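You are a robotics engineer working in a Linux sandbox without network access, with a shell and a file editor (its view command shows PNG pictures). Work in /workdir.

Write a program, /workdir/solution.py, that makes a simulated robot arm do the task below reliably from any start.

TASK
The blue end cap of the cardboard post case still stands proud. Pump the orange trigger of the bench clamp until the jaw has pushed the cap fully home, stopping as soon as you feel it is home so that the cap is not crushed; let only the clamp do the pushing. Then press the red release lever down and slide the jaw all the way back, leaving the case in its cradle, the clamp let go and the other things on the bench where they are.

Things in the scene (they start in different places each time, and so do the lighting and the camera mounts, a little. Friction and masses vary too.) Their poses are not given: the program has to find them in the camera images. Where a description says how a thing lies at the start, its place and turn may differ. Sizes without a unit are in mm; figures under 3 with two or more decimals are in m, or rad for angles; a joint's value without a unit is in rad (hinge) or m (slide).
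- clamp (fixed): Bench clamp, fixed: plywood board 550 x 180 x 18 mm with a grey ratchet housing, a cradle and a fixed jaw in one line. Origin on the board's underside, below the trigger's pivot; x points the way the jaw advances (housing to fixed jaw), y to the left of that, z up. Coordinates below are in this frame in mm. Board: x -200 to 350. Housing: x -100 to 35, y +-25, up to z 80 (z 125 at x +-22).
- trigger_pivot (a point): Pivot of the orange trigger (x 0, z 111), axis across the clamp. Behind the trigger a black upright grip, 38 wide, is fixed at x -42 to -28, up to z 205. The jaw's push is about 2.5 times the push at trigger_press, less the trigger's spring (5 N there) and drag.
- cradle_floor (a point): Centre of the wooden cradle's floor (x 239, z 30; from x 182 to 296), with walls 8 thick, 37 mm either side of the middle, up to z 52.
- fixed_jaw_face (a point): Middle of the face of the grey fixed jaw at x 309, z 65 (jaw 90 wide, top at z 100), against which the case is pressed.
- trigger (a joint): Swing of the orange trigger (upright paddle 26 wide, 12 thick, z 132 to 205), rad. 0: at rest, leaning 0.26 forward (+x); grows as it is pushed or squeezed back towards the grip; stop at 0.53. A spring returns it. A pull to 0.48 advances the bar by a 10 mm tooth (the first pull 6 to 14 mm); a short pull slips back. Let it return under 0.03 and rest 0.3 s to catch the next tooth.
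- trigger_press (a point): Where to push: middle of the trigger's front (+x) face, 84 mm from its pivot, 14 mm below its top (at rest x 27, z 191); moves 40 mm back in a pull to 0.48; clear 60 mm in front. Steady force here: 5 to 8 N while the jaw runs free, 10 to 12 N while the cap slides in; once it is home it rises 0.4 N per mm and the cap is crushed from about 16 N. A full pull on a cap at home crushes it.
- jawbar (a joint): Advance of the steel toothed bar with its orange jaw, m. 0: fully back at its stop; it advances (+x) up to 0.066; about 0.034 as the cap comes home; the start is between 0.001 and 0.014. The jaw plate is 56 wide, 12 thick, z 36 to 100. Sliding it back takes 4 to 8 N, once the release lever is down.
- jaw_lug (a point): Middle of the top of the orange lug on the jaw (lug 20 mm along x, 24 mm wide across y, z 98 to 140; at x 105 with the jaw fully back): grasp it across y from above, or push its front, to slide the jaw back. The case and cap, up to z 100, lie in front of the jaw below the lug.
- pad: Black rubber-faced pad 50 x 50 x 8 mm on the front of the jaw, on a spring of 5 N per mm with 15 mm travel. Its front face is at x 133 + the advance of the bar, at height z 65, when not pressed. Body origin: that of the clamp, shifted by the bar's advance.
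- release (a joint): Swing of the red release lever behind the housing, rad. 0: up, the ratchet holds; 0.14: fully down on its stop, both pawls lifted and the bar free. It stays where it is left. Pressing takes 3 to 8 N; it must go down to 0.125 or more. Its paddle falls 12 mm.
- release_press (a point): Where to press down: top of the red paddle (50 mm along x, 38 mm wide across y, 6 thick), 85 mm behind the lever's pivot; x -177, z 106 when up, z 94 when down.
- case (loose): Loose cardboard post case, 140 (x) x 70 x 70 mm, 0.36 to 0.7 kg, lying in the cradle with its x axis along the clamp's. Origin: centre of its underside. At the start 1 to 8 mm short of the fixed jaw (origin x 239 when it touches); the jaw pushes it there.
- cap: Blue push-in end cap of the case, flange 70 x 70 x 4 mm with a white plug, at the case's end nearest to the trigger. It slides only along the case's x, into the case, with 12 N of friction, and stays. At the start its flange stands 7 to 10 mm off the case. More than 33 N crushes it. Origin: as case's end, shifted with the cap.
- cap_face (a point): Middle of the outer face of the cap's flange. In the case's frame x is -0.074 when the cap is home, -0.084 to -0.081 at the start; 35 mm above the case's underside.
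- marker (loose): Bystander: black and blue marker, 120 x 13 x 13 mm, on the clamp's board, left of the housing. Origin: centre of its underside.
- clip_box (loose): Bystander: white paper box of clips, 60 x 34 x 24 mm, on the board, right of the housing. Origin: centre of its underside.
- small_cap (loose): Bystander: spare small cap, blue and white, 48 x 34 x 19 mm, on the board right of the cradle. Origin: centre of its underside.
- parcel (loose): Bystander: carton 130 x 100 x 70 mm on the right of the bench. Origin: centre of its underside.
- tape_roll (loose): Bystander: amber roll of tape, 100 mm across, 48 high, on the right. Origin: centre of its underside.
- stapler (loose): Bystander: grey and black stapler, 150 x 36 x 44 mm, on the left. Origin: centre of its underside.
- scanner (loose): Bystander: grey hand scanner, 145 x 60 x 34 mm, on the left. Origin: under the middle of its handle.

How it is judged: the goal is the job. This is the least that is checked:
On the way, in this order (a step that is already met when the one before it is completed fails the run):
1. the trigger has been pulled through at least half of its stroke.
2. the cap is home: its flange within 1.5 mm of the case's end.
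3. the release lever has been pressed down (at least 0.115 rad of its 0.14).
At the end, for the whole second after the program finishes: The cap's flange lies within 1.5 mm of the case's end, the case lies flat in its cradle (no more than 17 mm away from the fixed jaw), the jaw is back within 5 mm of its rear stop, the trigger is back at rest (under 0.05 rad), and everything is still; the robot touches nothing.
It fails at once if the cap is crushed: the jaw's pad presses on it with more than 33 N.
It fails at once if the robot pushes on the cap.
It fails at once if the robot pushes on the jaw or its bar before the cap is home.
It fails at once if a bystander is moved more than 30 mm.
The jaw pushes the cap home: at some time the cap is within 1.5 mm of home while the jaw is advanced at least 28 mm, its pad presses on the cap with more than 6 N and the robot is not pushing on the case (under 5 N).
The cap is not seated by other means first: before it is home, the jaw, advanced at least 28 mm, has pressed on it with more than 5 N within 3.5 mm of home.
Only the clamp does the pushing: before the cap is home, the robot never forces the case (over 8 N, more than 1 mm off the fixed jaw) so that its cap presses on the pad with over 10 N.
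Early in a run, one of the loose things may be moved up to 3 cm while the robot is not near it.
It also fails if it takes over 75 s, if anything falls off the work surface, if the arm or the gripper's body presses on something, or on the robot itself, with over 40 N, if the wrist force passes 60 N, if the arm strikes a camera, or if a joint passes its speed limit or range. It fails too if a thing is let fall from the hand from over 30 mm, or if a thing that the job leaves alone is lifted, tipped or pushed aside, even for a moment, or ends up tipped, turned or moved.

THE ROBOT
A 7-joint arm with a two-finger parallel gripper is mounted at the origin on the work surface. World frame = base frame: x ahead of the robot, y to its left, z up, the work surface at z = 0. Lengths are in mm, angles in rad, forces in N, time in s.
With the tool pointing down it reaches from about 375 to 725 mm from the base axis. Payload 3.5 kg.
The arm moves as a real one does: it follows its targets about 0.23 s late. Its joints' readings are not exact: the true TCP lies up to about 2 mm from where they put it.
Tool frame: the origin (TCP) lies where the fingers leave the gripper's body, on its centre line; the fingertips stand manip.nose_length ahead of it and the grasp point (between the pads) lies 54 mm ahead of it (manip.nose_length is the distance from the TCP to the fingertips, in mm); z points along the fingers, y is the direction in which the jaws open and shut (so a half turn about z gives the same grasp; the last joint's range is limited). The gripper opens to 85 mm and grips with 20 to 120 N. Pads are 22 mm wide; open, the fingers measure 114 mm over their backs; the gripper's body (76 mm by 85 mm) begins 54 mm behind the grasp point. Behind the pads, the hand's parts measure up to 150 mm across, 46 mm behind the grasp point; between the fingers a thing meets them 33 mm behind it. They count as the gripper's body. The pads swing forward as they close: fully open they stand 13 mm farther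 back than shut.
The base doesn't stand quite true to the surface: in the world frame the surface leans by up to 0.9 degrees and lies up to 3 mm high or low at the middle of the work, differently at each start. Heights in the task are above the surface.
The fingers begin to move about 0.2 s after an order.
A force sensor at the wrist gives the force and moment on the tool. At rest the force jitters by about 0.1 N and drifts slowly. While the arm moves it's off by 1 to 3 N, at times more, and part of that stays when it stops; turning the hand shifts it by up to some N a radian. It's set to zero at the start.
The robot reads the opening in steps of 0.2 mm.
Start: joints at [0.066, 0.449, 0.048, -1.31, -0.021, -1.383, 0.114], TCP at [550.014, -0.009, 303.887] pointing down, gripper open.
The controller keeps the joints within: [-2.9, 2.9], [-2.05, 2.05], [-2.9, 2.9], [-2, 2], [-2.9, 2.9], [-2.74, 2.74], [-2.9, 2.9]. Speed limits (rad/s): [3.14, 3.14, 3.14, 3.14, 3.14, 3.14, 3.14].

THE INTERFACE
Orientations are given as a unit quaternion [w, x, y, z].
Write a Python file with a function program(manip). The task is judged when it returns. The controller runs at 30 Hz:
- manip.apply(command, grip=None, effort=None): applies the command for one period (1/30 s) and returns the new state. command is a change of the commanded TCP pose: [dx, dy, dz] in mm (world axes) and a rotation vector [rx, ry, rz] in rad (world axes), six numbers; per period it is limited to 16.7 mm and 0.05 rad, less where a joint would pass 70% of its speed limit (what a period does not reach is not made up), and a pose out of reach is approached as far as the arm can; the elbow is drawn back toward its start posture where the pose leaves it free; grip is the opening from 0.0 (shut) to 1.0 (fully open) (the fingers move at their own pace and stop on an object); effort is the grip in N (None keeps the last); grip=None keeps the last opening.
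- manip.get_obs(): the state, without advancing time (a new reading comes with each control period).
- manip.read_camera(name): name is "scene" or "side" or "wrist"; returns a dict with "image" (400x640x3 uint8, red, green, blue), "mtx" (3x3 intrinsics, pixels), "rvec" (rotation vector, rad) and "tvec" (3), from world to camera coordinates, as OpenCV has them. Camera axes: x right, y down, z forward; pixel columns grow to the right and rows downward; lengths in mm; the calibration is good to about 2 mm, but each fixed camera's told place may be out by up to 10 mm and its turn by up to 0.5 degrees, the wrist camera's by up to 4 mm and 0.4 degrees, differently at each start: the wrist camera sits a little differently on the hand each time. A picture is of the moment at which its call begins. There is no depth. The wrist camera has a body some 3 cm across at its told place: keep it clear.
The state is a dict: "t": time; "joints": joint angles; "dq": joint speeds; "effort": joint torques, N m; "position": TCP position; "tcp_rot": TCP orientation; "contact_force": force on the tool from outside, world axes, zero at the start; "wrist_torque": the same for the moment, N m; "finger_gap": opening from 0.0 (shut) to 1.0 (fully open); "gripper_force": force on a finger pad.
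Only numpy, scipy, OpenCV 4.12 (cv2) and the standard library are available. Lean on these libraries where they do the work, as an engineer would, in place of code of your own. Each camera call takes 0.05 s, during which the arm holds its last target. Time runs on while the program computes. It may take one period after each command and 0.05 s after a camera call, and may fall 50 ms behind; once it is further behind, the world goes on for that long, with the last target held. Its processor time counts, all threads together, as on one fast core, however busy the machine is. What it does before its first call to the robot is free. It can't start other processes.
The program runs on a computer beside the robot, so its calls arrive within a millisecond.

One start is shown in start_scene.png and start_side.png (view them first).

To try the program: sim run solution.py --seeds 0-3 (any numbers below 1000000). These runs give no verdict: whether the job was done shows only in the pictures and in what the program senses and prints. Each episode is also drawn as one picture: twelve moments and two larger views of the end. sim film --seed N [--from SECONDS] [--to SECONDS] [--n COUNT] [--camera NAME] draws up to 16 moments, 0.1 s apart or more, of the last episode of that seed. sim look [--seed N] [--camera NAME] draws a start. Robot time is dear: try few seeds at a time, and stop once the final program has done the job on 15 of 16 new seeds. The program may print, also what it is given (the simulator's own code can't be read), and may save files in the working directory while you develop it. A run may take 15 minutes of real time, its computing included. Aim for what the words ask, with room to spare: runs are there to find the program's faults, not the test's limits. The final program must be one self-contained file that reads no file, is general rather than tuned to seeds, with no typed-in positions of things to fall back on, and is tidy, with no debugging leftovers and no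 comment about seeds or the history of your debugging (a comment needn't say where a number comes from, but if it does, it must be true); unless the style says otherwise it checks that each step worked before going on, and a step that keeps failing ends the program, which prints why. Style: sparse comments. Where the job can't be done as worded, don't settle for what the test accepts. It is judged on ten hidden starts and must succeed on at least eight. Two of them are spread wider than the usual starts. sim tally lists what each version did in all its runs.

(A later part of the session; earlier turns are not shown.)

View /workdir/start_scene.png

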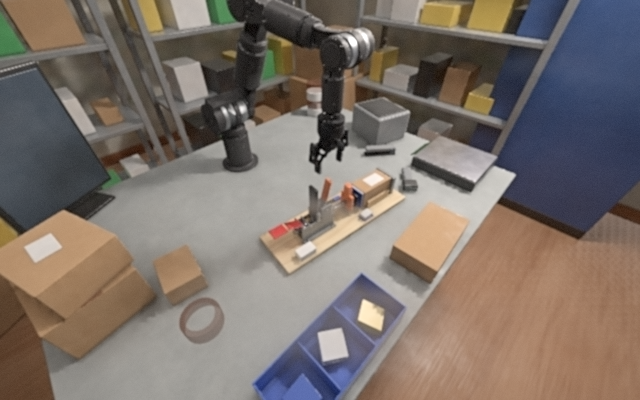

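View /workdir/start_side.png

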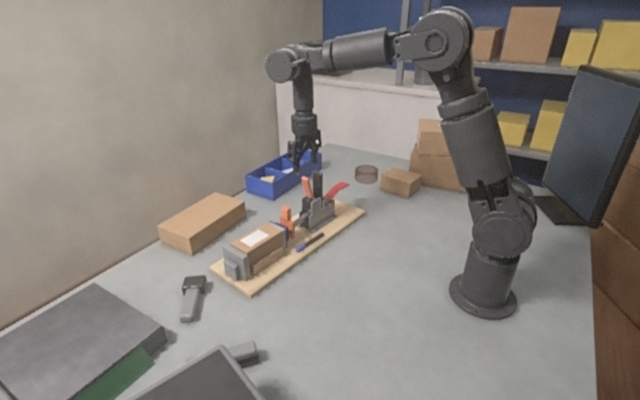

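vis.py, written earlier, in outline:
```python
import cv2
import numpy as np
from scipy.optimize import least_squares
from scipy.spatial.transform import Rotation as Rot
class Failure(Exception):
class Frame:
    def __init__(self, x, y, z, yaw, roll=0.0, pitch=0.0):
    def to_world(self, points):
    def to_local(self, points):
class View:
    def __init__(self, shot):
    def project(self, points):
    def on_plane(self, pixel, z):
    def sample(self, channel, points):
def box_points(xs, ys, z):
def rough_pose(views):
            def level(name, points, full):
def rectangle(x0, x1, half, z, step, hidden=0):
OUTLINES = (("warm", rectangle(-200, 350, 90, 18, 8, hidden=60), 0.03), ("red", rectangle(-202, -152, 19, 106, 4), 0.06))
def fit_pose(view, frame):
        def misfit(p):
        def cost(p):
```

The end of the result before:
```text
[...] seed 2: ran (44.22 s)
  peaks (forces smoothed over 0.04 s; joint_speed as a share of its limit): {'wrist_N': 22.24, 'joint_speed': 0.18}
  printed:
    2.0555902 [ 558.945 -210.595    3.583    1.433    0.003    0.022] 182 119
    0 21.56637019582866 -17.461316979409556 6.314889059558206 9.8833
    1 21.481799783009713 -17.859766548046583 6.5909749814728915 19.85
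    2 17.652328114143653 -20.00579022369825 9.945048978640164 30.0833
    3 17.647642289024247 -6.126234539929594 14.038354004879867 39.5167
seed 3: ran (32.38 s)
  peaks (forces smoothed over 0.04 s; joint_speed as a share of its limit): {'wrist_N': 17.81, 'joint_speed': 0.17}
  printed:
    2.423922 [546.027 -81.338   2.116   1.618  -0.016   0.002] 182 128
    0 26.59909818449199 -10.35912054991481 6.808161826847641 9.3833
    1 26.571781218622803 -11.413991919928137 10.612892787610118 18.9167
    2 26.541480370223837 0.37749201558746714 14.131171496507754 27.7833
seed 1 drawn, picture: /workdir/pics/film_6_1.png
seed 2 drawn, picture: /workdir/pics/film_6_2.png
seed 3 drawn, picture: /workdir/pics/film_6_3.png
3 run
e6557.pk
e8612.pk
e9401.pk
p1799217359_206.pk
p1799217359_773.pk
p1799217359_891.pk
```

```bash
cd /workdir; python3 -c "import matplotlib" ; cat > t2.py <<'E'
from vis import *
import pickle,glob,sys
import matplotlib; matplotlib.use('Agg'); import matplotlib.pyplot as plt
fs=sorted(glob.glob('d/e*.pk'))
fig,ax=plt.subplots(3,3,figsize=(20,13)); rows=[]
for i,f in enumerate(fs):
    L,S=pickle.load(open(f,'rb')); fr=Frame(*S[-1][2]); print(f,fr.params)
    for k in range(4):
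        l=[e for e in L if e[0] in(f'pull{k}',f'back{k}')]
        if not l: continue
        P=np.array([e[2]['position']+Rot.from_quat(e[2]['tcp_rot'],scalar_first=True).apply([0,7,72.6]) for e in l]); P=fr.to_local(P)
        F=fr.rot.inv().apply(np.array([e[2]['contact_force'] for e in l]))
        ax[i,0].plot(P[:,0],F[:,0],'.-',ms=2); ax[i,1].plot(P[:,0],F[:,2]);ax[i,1].plot(P[:,0],F[:,1],':')
        ax[i,2].plot(P[:,0]); ax[i,2].plot(fr.to_local(np.array([e[1] for e in l]))[:,0]-31.5,':')
    ax[i,0].grid()
    ims=[c['image'][...,::-1] for t,c,p in S if t in('over','near')]
    ims=ims[:2]+ims[-1:]; rows.append(np.hstack(ims))
plt.tight_layout();plt.savefig('g.png',dpi=90); cv2.imwrite('m.png',np.vstack(rows))
E
python3 t2.py
```

View /workdir/g.png

View /workdir/m.png

```text
Traceback (most recent call last):
  File "<string>", line 1, in <module>
    import matplotlib
ModuleNotFoundError: No module named 'matplotlib'
Traceback (most recent call last):
  File "/workdir/t2.py", line 3, in <module>
    import matplotlib; matplotlib.use('Agg'); import matplotlib.pyplot as plt
    ^^^^^^^^^^^^^^^^^
ModuleNotFoundError: No module named 'matplotlib'
```

```text
The path /workdir/g.png does not exist. Please provide a valid path.
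```

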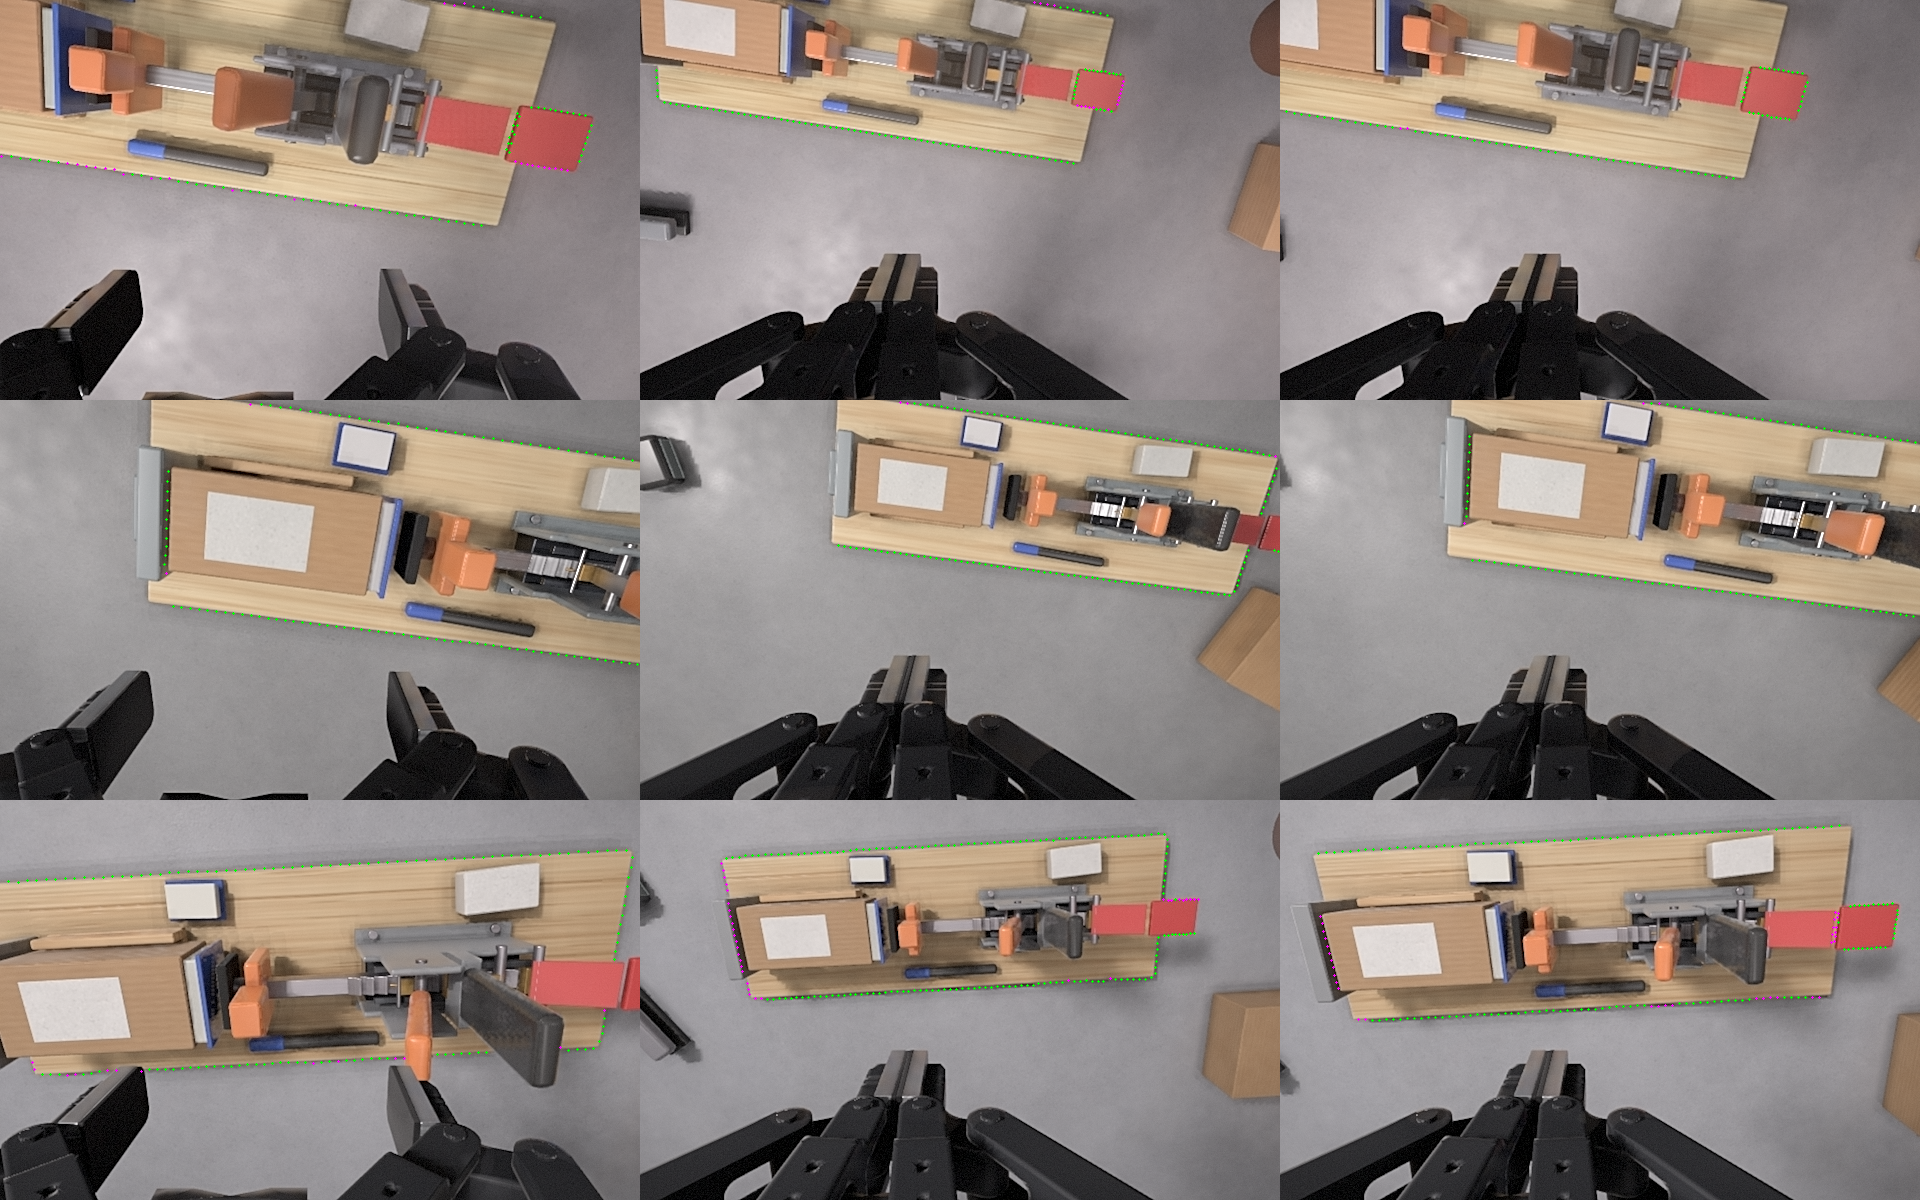

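```bash
cd /workdir; cat > plot.py <<'E'
import cv2,numpy as np
C=[(200,0,0),(0,150,0),(0,0,220),(0,150,200),(180,0,180),(0,0,0),(120,120,0)]
def plot(curves,xr,yr,dx,dy,title='',W=640,H=400):
    im=np.full((H,W,3),255,np.uint8)
    X=lambda x:(np.asarray(x)-xr[0])/(xr[1]-xr[0])*W; Y=lambda y:H-(np.asarray(y)-yr[0])/(yr[1]-yr[0])*H
    for x in np.arange(xr[0],xr[1],dx):
        cv2.line(im,(int(X(x)),0),(int(X(x)),H),(220,)*3); cv2.putText(im,f'{x:g}',(int(X(x)),H-4),0,.4,(0,0,0))
    for y in np.arange(yr[0],yr[1],dy):
        cv2.line(im,(0,int(Y(y))),(W,int(Y(y))),(220,)*3); cv2.putText(im,f'{y:g}',(2,int(Y(y))),0,.4,(0,0,0))
    for x,y,c in curves: cv2.polylines(im,[np.nan_to_num(np.c_[X(x),Y(y)]*16).astype(np.int32)],False,C[c%7],1,cv2.LINE_AA,4)
    cv2.putText(im,title,(40,15),0,.5,(0,0,0)); cv2.rectangle(im,(0,0),(W,H),(0,0,0)); return im
E
cat > t2.py <<'E'
from vis import *
from plot import plot
import pickle,glob,sys
fs=sorted(glob.glob('d/e*.pk')); rows=[];G=[]
for i,f in enumerate(fs):
    L,S=pickle.load(open(f,'rb')); fr=Frame(*S[-1][2]); print(f,fr.params);A=[];B=[];D=[]
    for k in range(4):
        l=[e for e in L if e[0] in(f'pull{k}',f'back{k}')]
        if not l: continue
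        P=np.array([e[2]['position']+Rot.from_quat(e[2]['tcp_rot'],scalar_first=True).apply([0,7,72.6]) for e in l]); P=fr.to_local(P)
        F=fr.rot.inv().apply(np.array([e[2]['contact_force'] for e in l]))
        A.append((P[:,0],F[:,0],k)); B+=[(P[:,0],F[:,2],k)]
        t=np.arange(len(P))/30; D+=[(t,P[:,0],k),(t,fr.to_local(np.array([e[1] for e in l]))[:,0]-31.5,5)]
    G.append(np.hstack([plot(A,(-35,45),(-4,24),5,2,f),plot(B,(-35,45),(-10,10),5,2,'Fz'),plot(D,(0,7),(-35,45),1,5)]))
    ims=[c['image'][...,::-1] for t,c,p in S if t in('over','near')]
    ims=ims[:2]+ims[-1:]; rows.append(np.hstack(ims))
cv2.imwrite('g.png',np.vstack(G)); cv2.imwrite('m.png',np.vstack(rows))
E
python3 t2.py
```

View /workdir/g.png

View /workdir/m.png

```text
d/e6557.pk [6.07978937e+02 4.44398517e+00 4.90171432e+00 1.41479294e+00
 7.82549297e-03 3.12845724e-02]
d/e8612.pk [ 5.46027144e+02 -8.13377472e+01  2.11580064e+00  1.61848589e+00
 -1.58875388e-02  2.03930949e-03]
d/e9401.pk [ 5.58945409e+02 -2.10594990e+02  3.58344273e+00  1.43265272e+00
  2.98085212e-03  2.15179402e-02]
```

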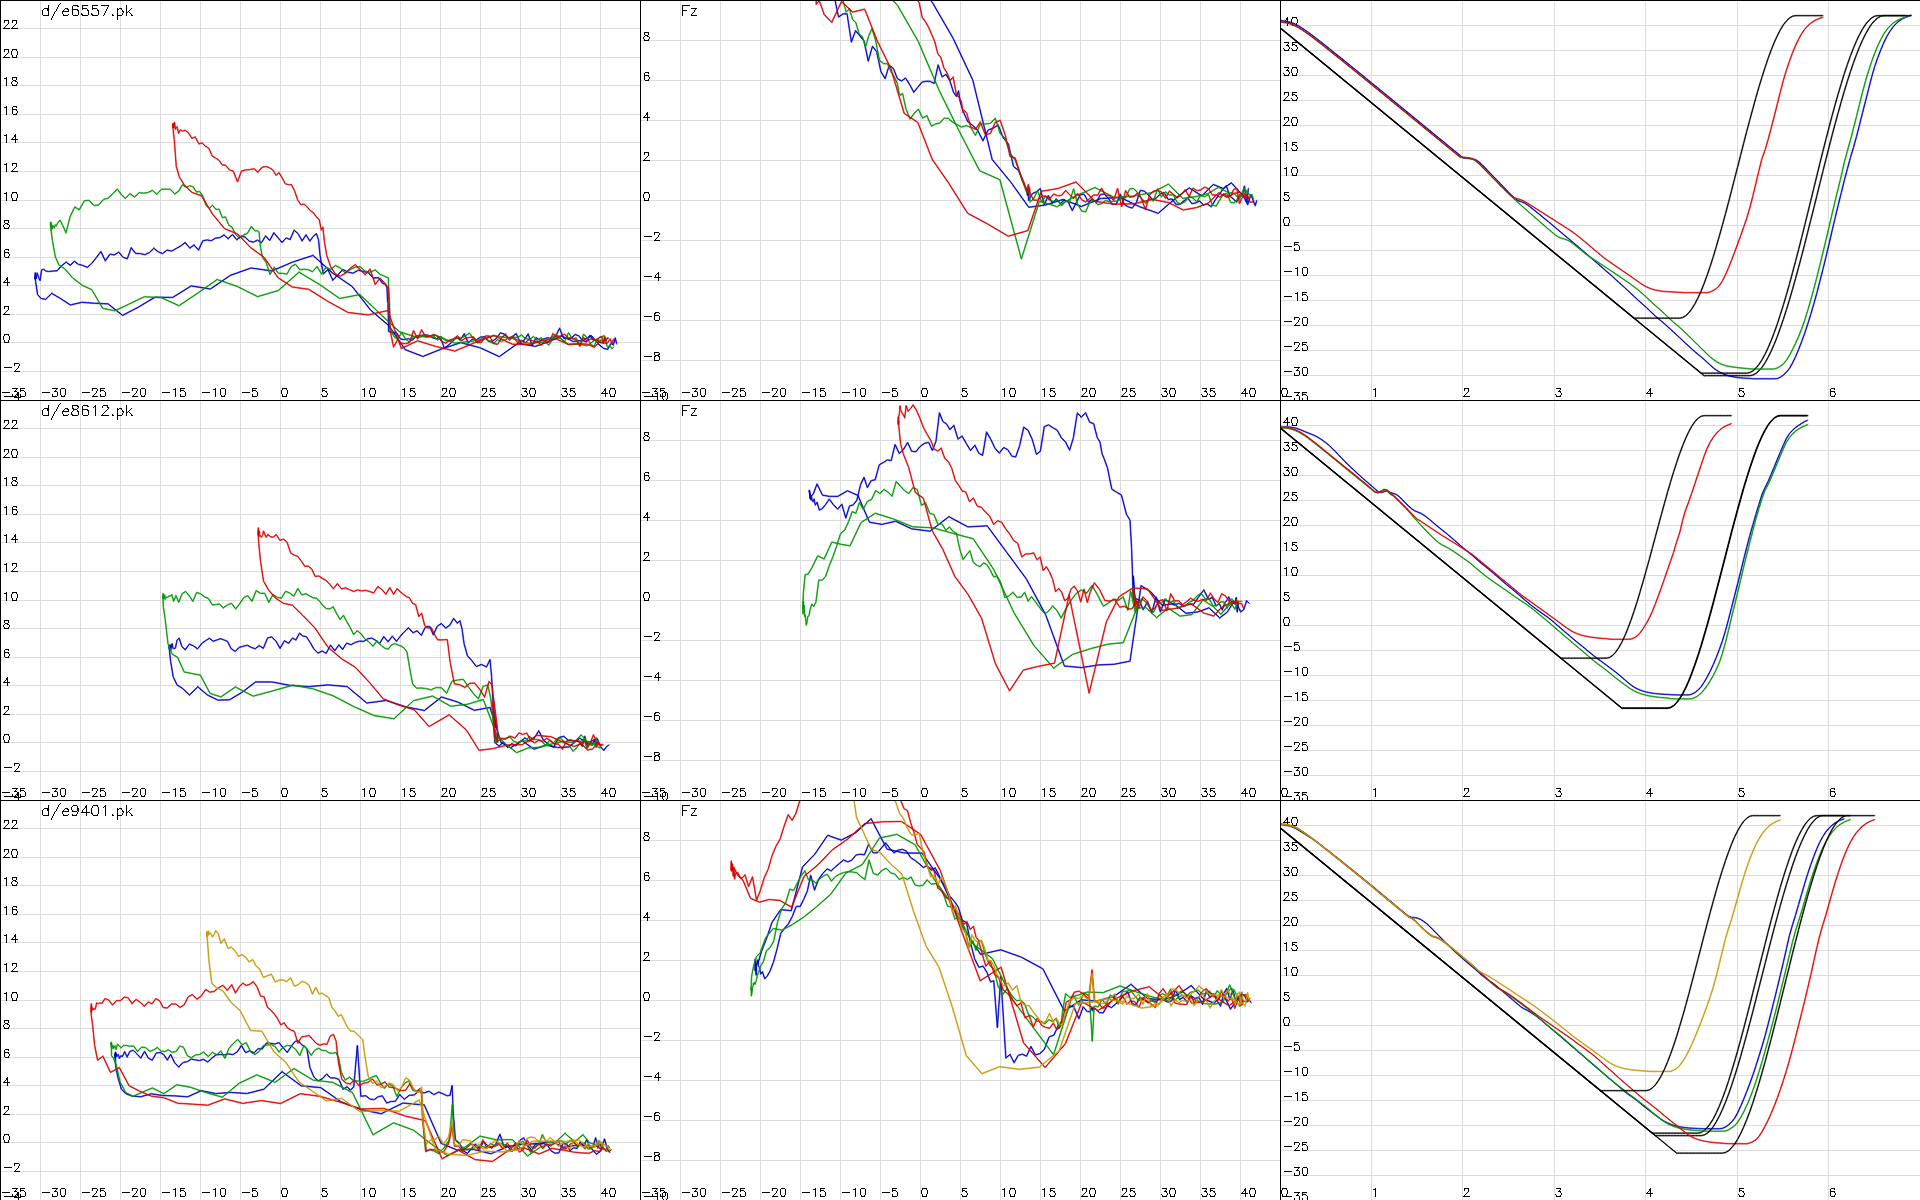

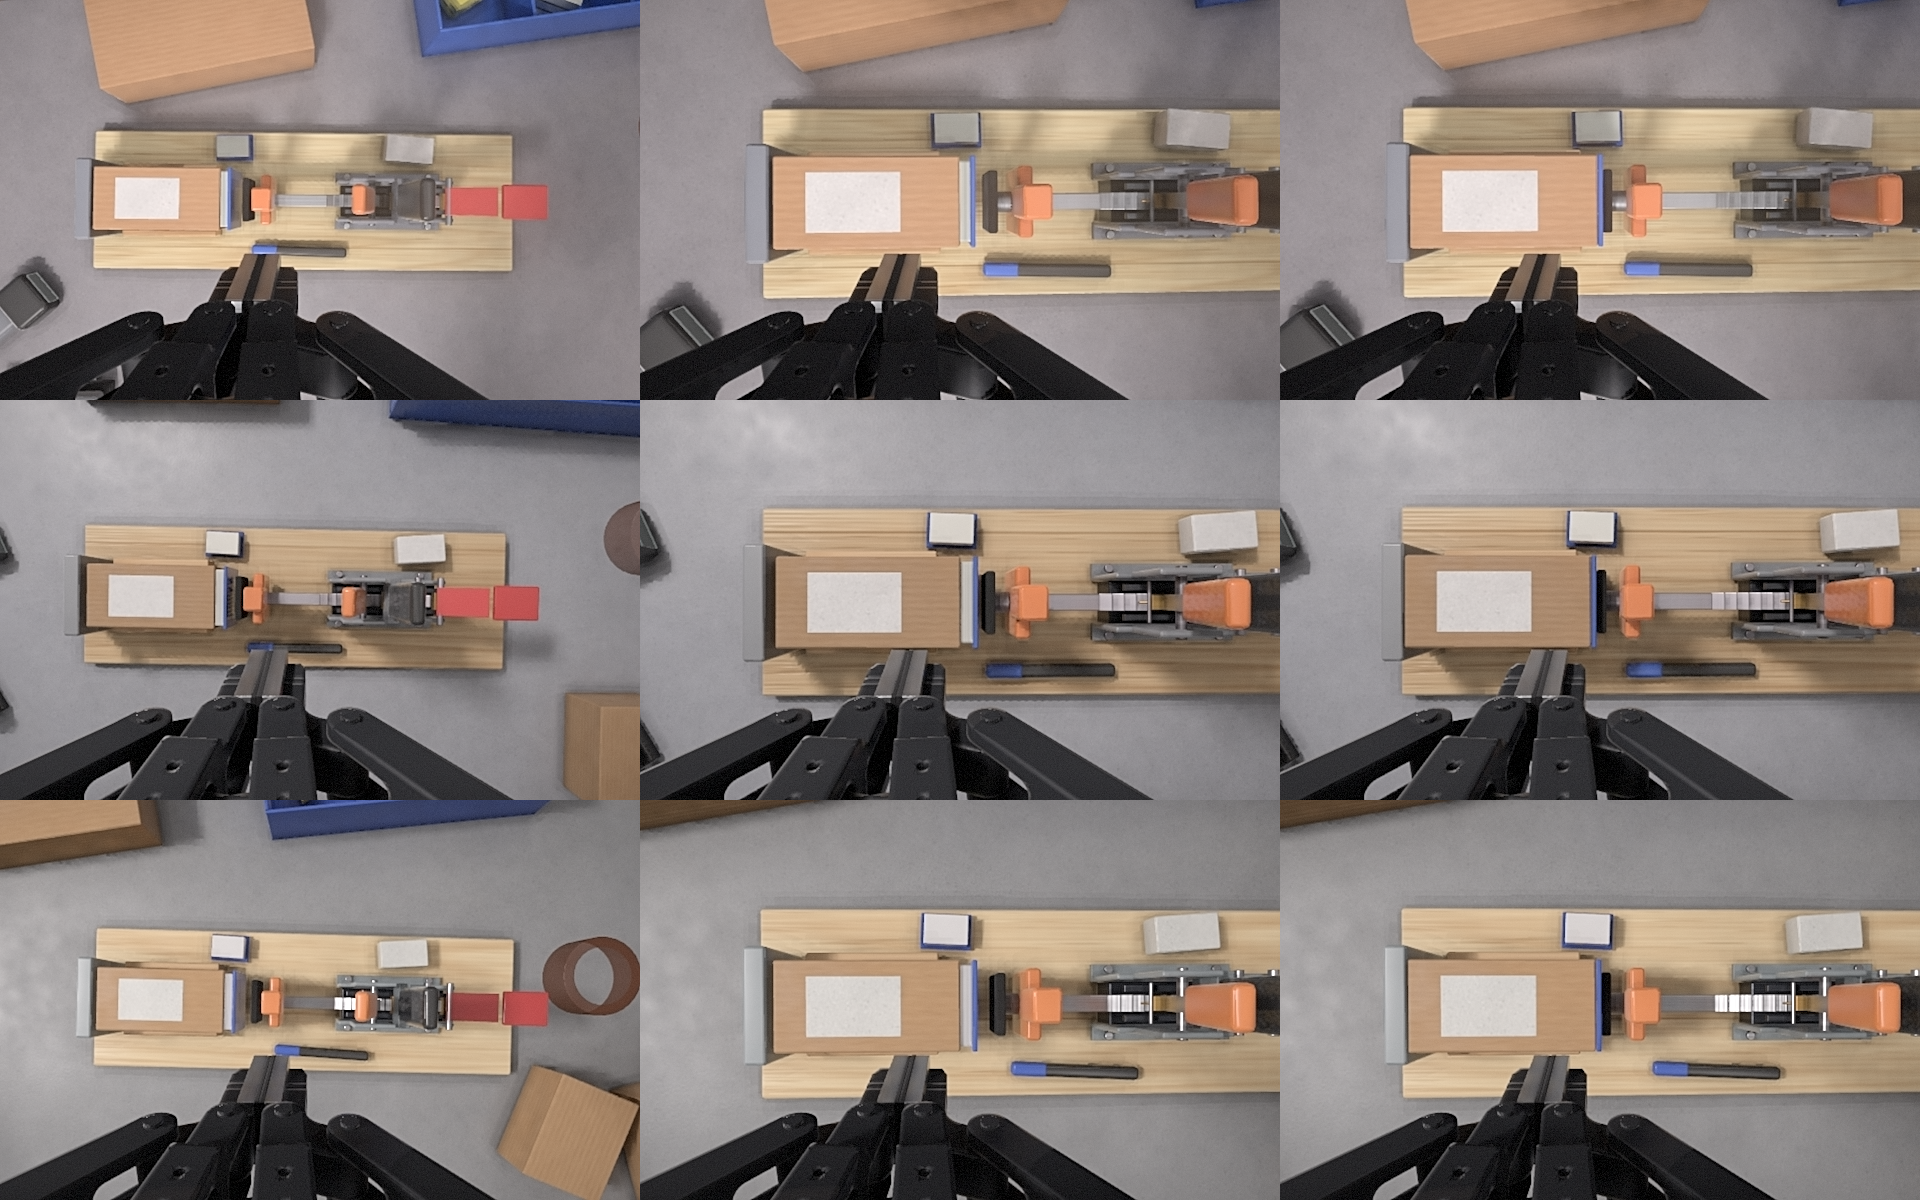

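```bash
cd /workdir; cat > t3.py <<'E'
from vis import *
import pickle,glob,sys
np.set_printoptions(precision=3,suppress=True,linewidth=200)
fs=sorted(glob.glob('d/e*.pk')); rows=[]
for f in fs:
    L,S=pickle.load(open(f,'rb')); fr=Frame(*S[-1][2])
    t,c,p=[s for s in S if s[0]=='over'][0]; v=View(c)
    g,r,px=fit_pose(v,Frame(*p)); print(g.params, g.to_local(v.centre))
    im=cv2.resize(c['image'][...,::-1],None,fx=3,fy=3,interpolation=cv2.INTER_CUBIC)
    for name,o,_ in OUTLINES:
        for q in v.project(g.to_world(o[:,:3])): cv2.circle(im,tuple(np.round(q*3+1).astype(int)),1,(0,255,0),-1)
    for q in px: cv2.circle(im,tuple(np.round(q*3+1).astype(int)),1,(255,0,0),-1)
    for q in v.project(g.to_world([(30,13,203),(30,-13,203),(19,13,206),(19,-13,206),(309,45,100),(309,-45,100),(-42,19,205),(-28,19,205),(-42,-19,205),(-28,-19,205)])): cv2.circle(im,tuple(np.round(q*3+1).astype(int)),2,(0,255,255),-1)
    rows.append(im[350:850,150:1750])
cv2.imwrite('m.png',np.vstack(rows))
E
python3 t3.py
```

View /workdir/m.png

```text
[607.979   4.444   4.902   1.415   0.008   0.031] [ 38.681   4.825 538.645]
[546.027 -81.338   2.116   1.618  -0.016   0.002] [ 47.148  -6.883 539.581]
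[ 558.945 -210.595    3.583    1.433    0.003    0.022] [ 45.102  -0.939 539.674]
```

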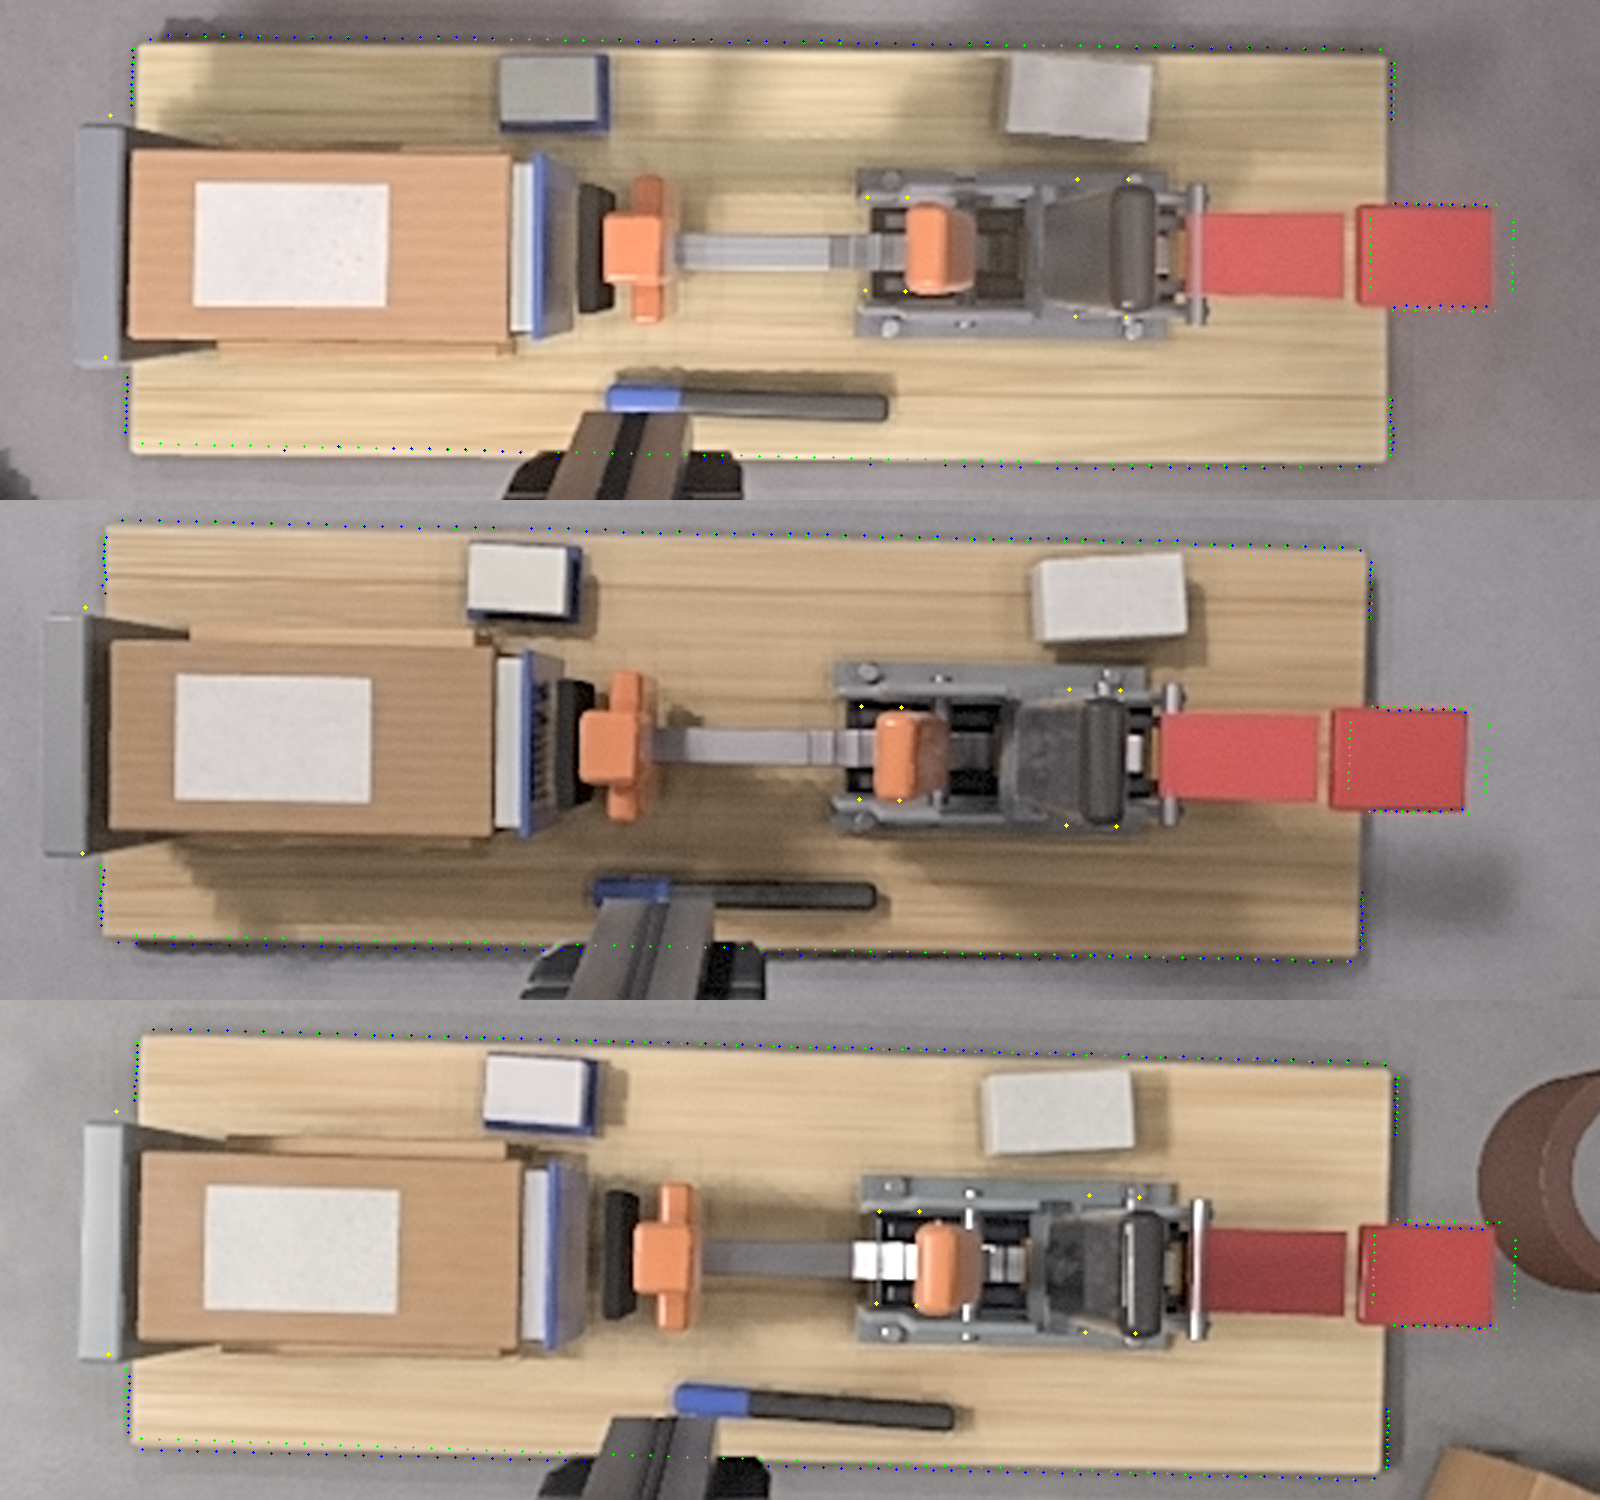

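```bash
cd /workdir; cat > t4.py <<'E'
from vis import *
from plot import plot
import pickle,glob,sys
np.set_printoptions(precision=3,suppress=True,linewidth=200)
def edge(im,p0,p1,sign):
    g=im.astype(np.float32)[...,0]; g=cv2.GaussianBlur(g,(7,1),2); out=[]
    for u in range(p0[0],p1[0],4):
        v=int(round(np.interp(u,[p0[0],p1[0]],[p0[1],p1[1]])))
        d=sign*(g[v-4:v+7,u]-g[v-6:v+5,u]); k=np.clip(d.argmax(),1,9)
        out.append((u,v-5+k+.5*(d[k-1]-d[k+1])/(d[k-1]-2*d[k]+d[k+1]+1e-6)))
    out=np.array(out); c=np.polyfit(*out.T,1); return out[:,0],out[:,1]-np.polyval(c,out[:,0])
P=[pickle.load(open(f,'rb')) for f in sorted(glob.glob('d/p*.pk'))]
cur=[(*edge(P[2][2][2]['image'],(5,82),(625,51),1),0),(*edge(P[2][4][2]['image'],(40,54),(565,27),1),1),(*edge(P[1][2][2]['image'],(155,203),(635,262),-1),2),(*edge(P[1][2][2]['image'],(300,2+6),(635,56),1),3)]
L,S=pickle.load(open('d/e9401.pk','rb'))
n=[c['image'] for t,c,p in S if t=='near']
z=np.hstack([cv2.resize(i[140:260,290:430,::-1],None,fx=3,fy=3,interpolation=cv2.INTER_NEAREST) for i in n[1:]])
cv2.imwrite('m.png',np.vstack([plot(cur[:3],(0,640),(-3,3),50,.5,W=z.shape[1]),z]))
print(n[0][185,300:345].T); print(n[-1][185,300:345].T)
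E
python3 t4.py
```

View /workdir/m.png

```text
[[186 188 187 187 188 185 187 188 188 188 188 186 186 187 186 185 185 188 154  99 148 170 172 192 204 204 196 194 199 202 192 167 124  88  99  99  85  80  95 102 105 112 107 105 106]
 [149 151 151 150 151 149 150 151 151 151 151 149 148 150 149 149 149 155 126  76 131 159 164 186 199 199 191 189 194 199 191 169 132 100 114 112  93  81  89  91  91  97  92  90  91]
 [115 116 116 115 116 114 115 116 116 116 116 114 114 115 114 115 116 125 102  58 120 153 162 186 199 199 192 190 197 205 204 195 172 154 175 171 139 109  98  87  79  81  75  74  74]]
[[190 185 189 189 187 186 188 187 188 187 186 188 184 183 144  89 108 106  96 101  87  44   0  10   0  17   0  14   2  13  28  84 102  99  98  98  94  97  87  83  92  99 112 119 116]
 [152 147 151 151 149 147 149 148 150 149 148 150 147 151 120  75 105 113 110 116 100  53   0  12   0  16   0  11   0   7  19  72  87  83  81  81  76  80  70  66  74  80  92  96  88]
 [118 113 117 117 115 113 114 114 115 114 113 116 117 128 111  85 136 163 169 176 151  91   1  23   0  17   0  10   0   2  12  62  74  68  65  65  60  64  54  49  57  62  71  75  65]]
```

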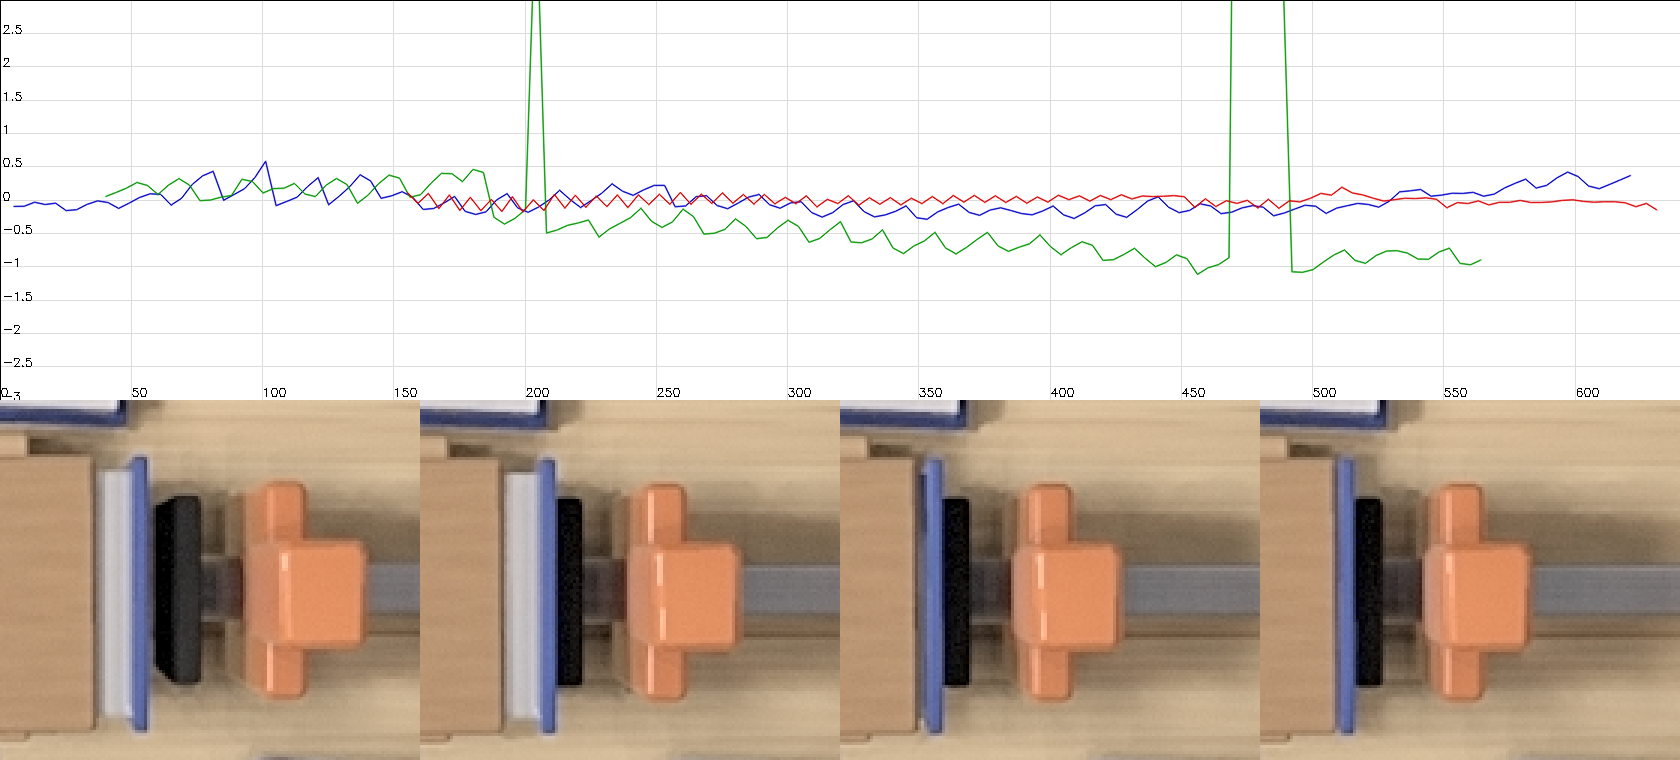

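```bash
cd /workdir; cat > t5.py <<'E'
from vis import *
import pickle,glob,sys
np.set_printoptions(precision=3,suppress=True,linewidth=200)
P=[pickle.load(open(f,'rb')) for f in sorted(glob.glob('d/p*.pk'))]
E=[pickle.load(open(f,'rb')) for f in ['d/e6557.pk','d/e9401.pk','d/e8612.pk']]
def edges(v,fr,ch,o,reach,con):
    off=np.linspace(-reach,reach,4*reach+1)
    lines=o[:,None,:3]+off[:,None]*o[:,None,3:]; w=fr.to_world(lines.reshape(-1,3)).reshape(lines.shape)
    pr=v.sample(ch,w); d=cv2.GaussianBlur(np.nan_to_num(pr[:,:-6]-pr[:,6:]),(7,1),1.5)
    k=d.argmax(1); g=np.flatnonzero((d.max(1)>con)&np.isfinite(pr).all(1))
    return o[g],v.project(w[g,k[g]+3])
def res(v,fr,o,px,d=0):
    m=o[:,:3]+d; a=v.project(fr.to_world(m+np.cross(o[:,3:],(0,0,1))))-v.project(fr.to_world(m)); n=a[:,::-1]*(1,-1)/np.linalg.norm(a,axis=1,keepdims=True)
    return ((v.project(fr.to_world(m))-px)*n).sum(1)
for p,(L,S) in zip(P,E):
    V=[View(c) for n,s,c in p[2:]]+[View(c) for t,c,_ in S if t in('over','near')][:2]
    x=np.r_[S[-1][2][:4],0,0,0,0,0,0,0,0,0,0,0]
    def cams(x):
        import copy; o=[]
        for v in V:
            w=copy.copy(v); R=Rot.from_rotvec(x[9:12]); w.rot=R*v.rot; w.tvec=R.apply(v.tvec)+x[12:15]; o.append(w)
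        return o
    for reach in (12,8,5,4):
        fr=Frame(*x[:6]); o2=OUTLINES[1][1].copy(); o2[:,:3]+=x[6:9]
        A=[edges(v,fr,v.rgb[...,0]-v.rgb[...,2],OUTLINES[0][1],reach,10) for v in cams(x)]
        B=[edges(v,fr,v.rgb[...,0]-v.rgb[...,1],o2,reach,20) for v in cams(x)]; x6=x[6:9].copy()
        f=lambda x:np.concatenate([res(v,Frame(*x[:6]),*a) for v,a in zip(cams(x),A)]+[res(v,Frame(*x[:6]),*b,x[6:9]-x6) for v,b in zip(cams(x),B) if len(b[0])]+[x[9:12]/.004,x[12:]/2])
        r=least_squares(f,x,loss='cauchy',f_scale=.7,x_scale='jac'); x=r.x
    print(x,np.median(abs(r.fun)))
E
python3 t5.py
```

```text
[606.869   3.266  -3.134   1.419   0.015   0.005   7.125   0.045   1.077   0.003  -0.01   -0.003   8.678   2.277  -0.554] 0.04373595632220602
[ 558.196 -190.592    5.743    1.439    0.005   -0.012    5.42     0.356   -0.913    0.007   -0.002    0.001   24.691    2.127   10.803] 0.020386642607579518
[544.788 -34.655 -16.766   1.617  -0.014  -0.006   6.305  -0.024  -0.688   0.004  -0.008  -0.005  52.744   4.428 -14.157] 0.026826552433447934
```

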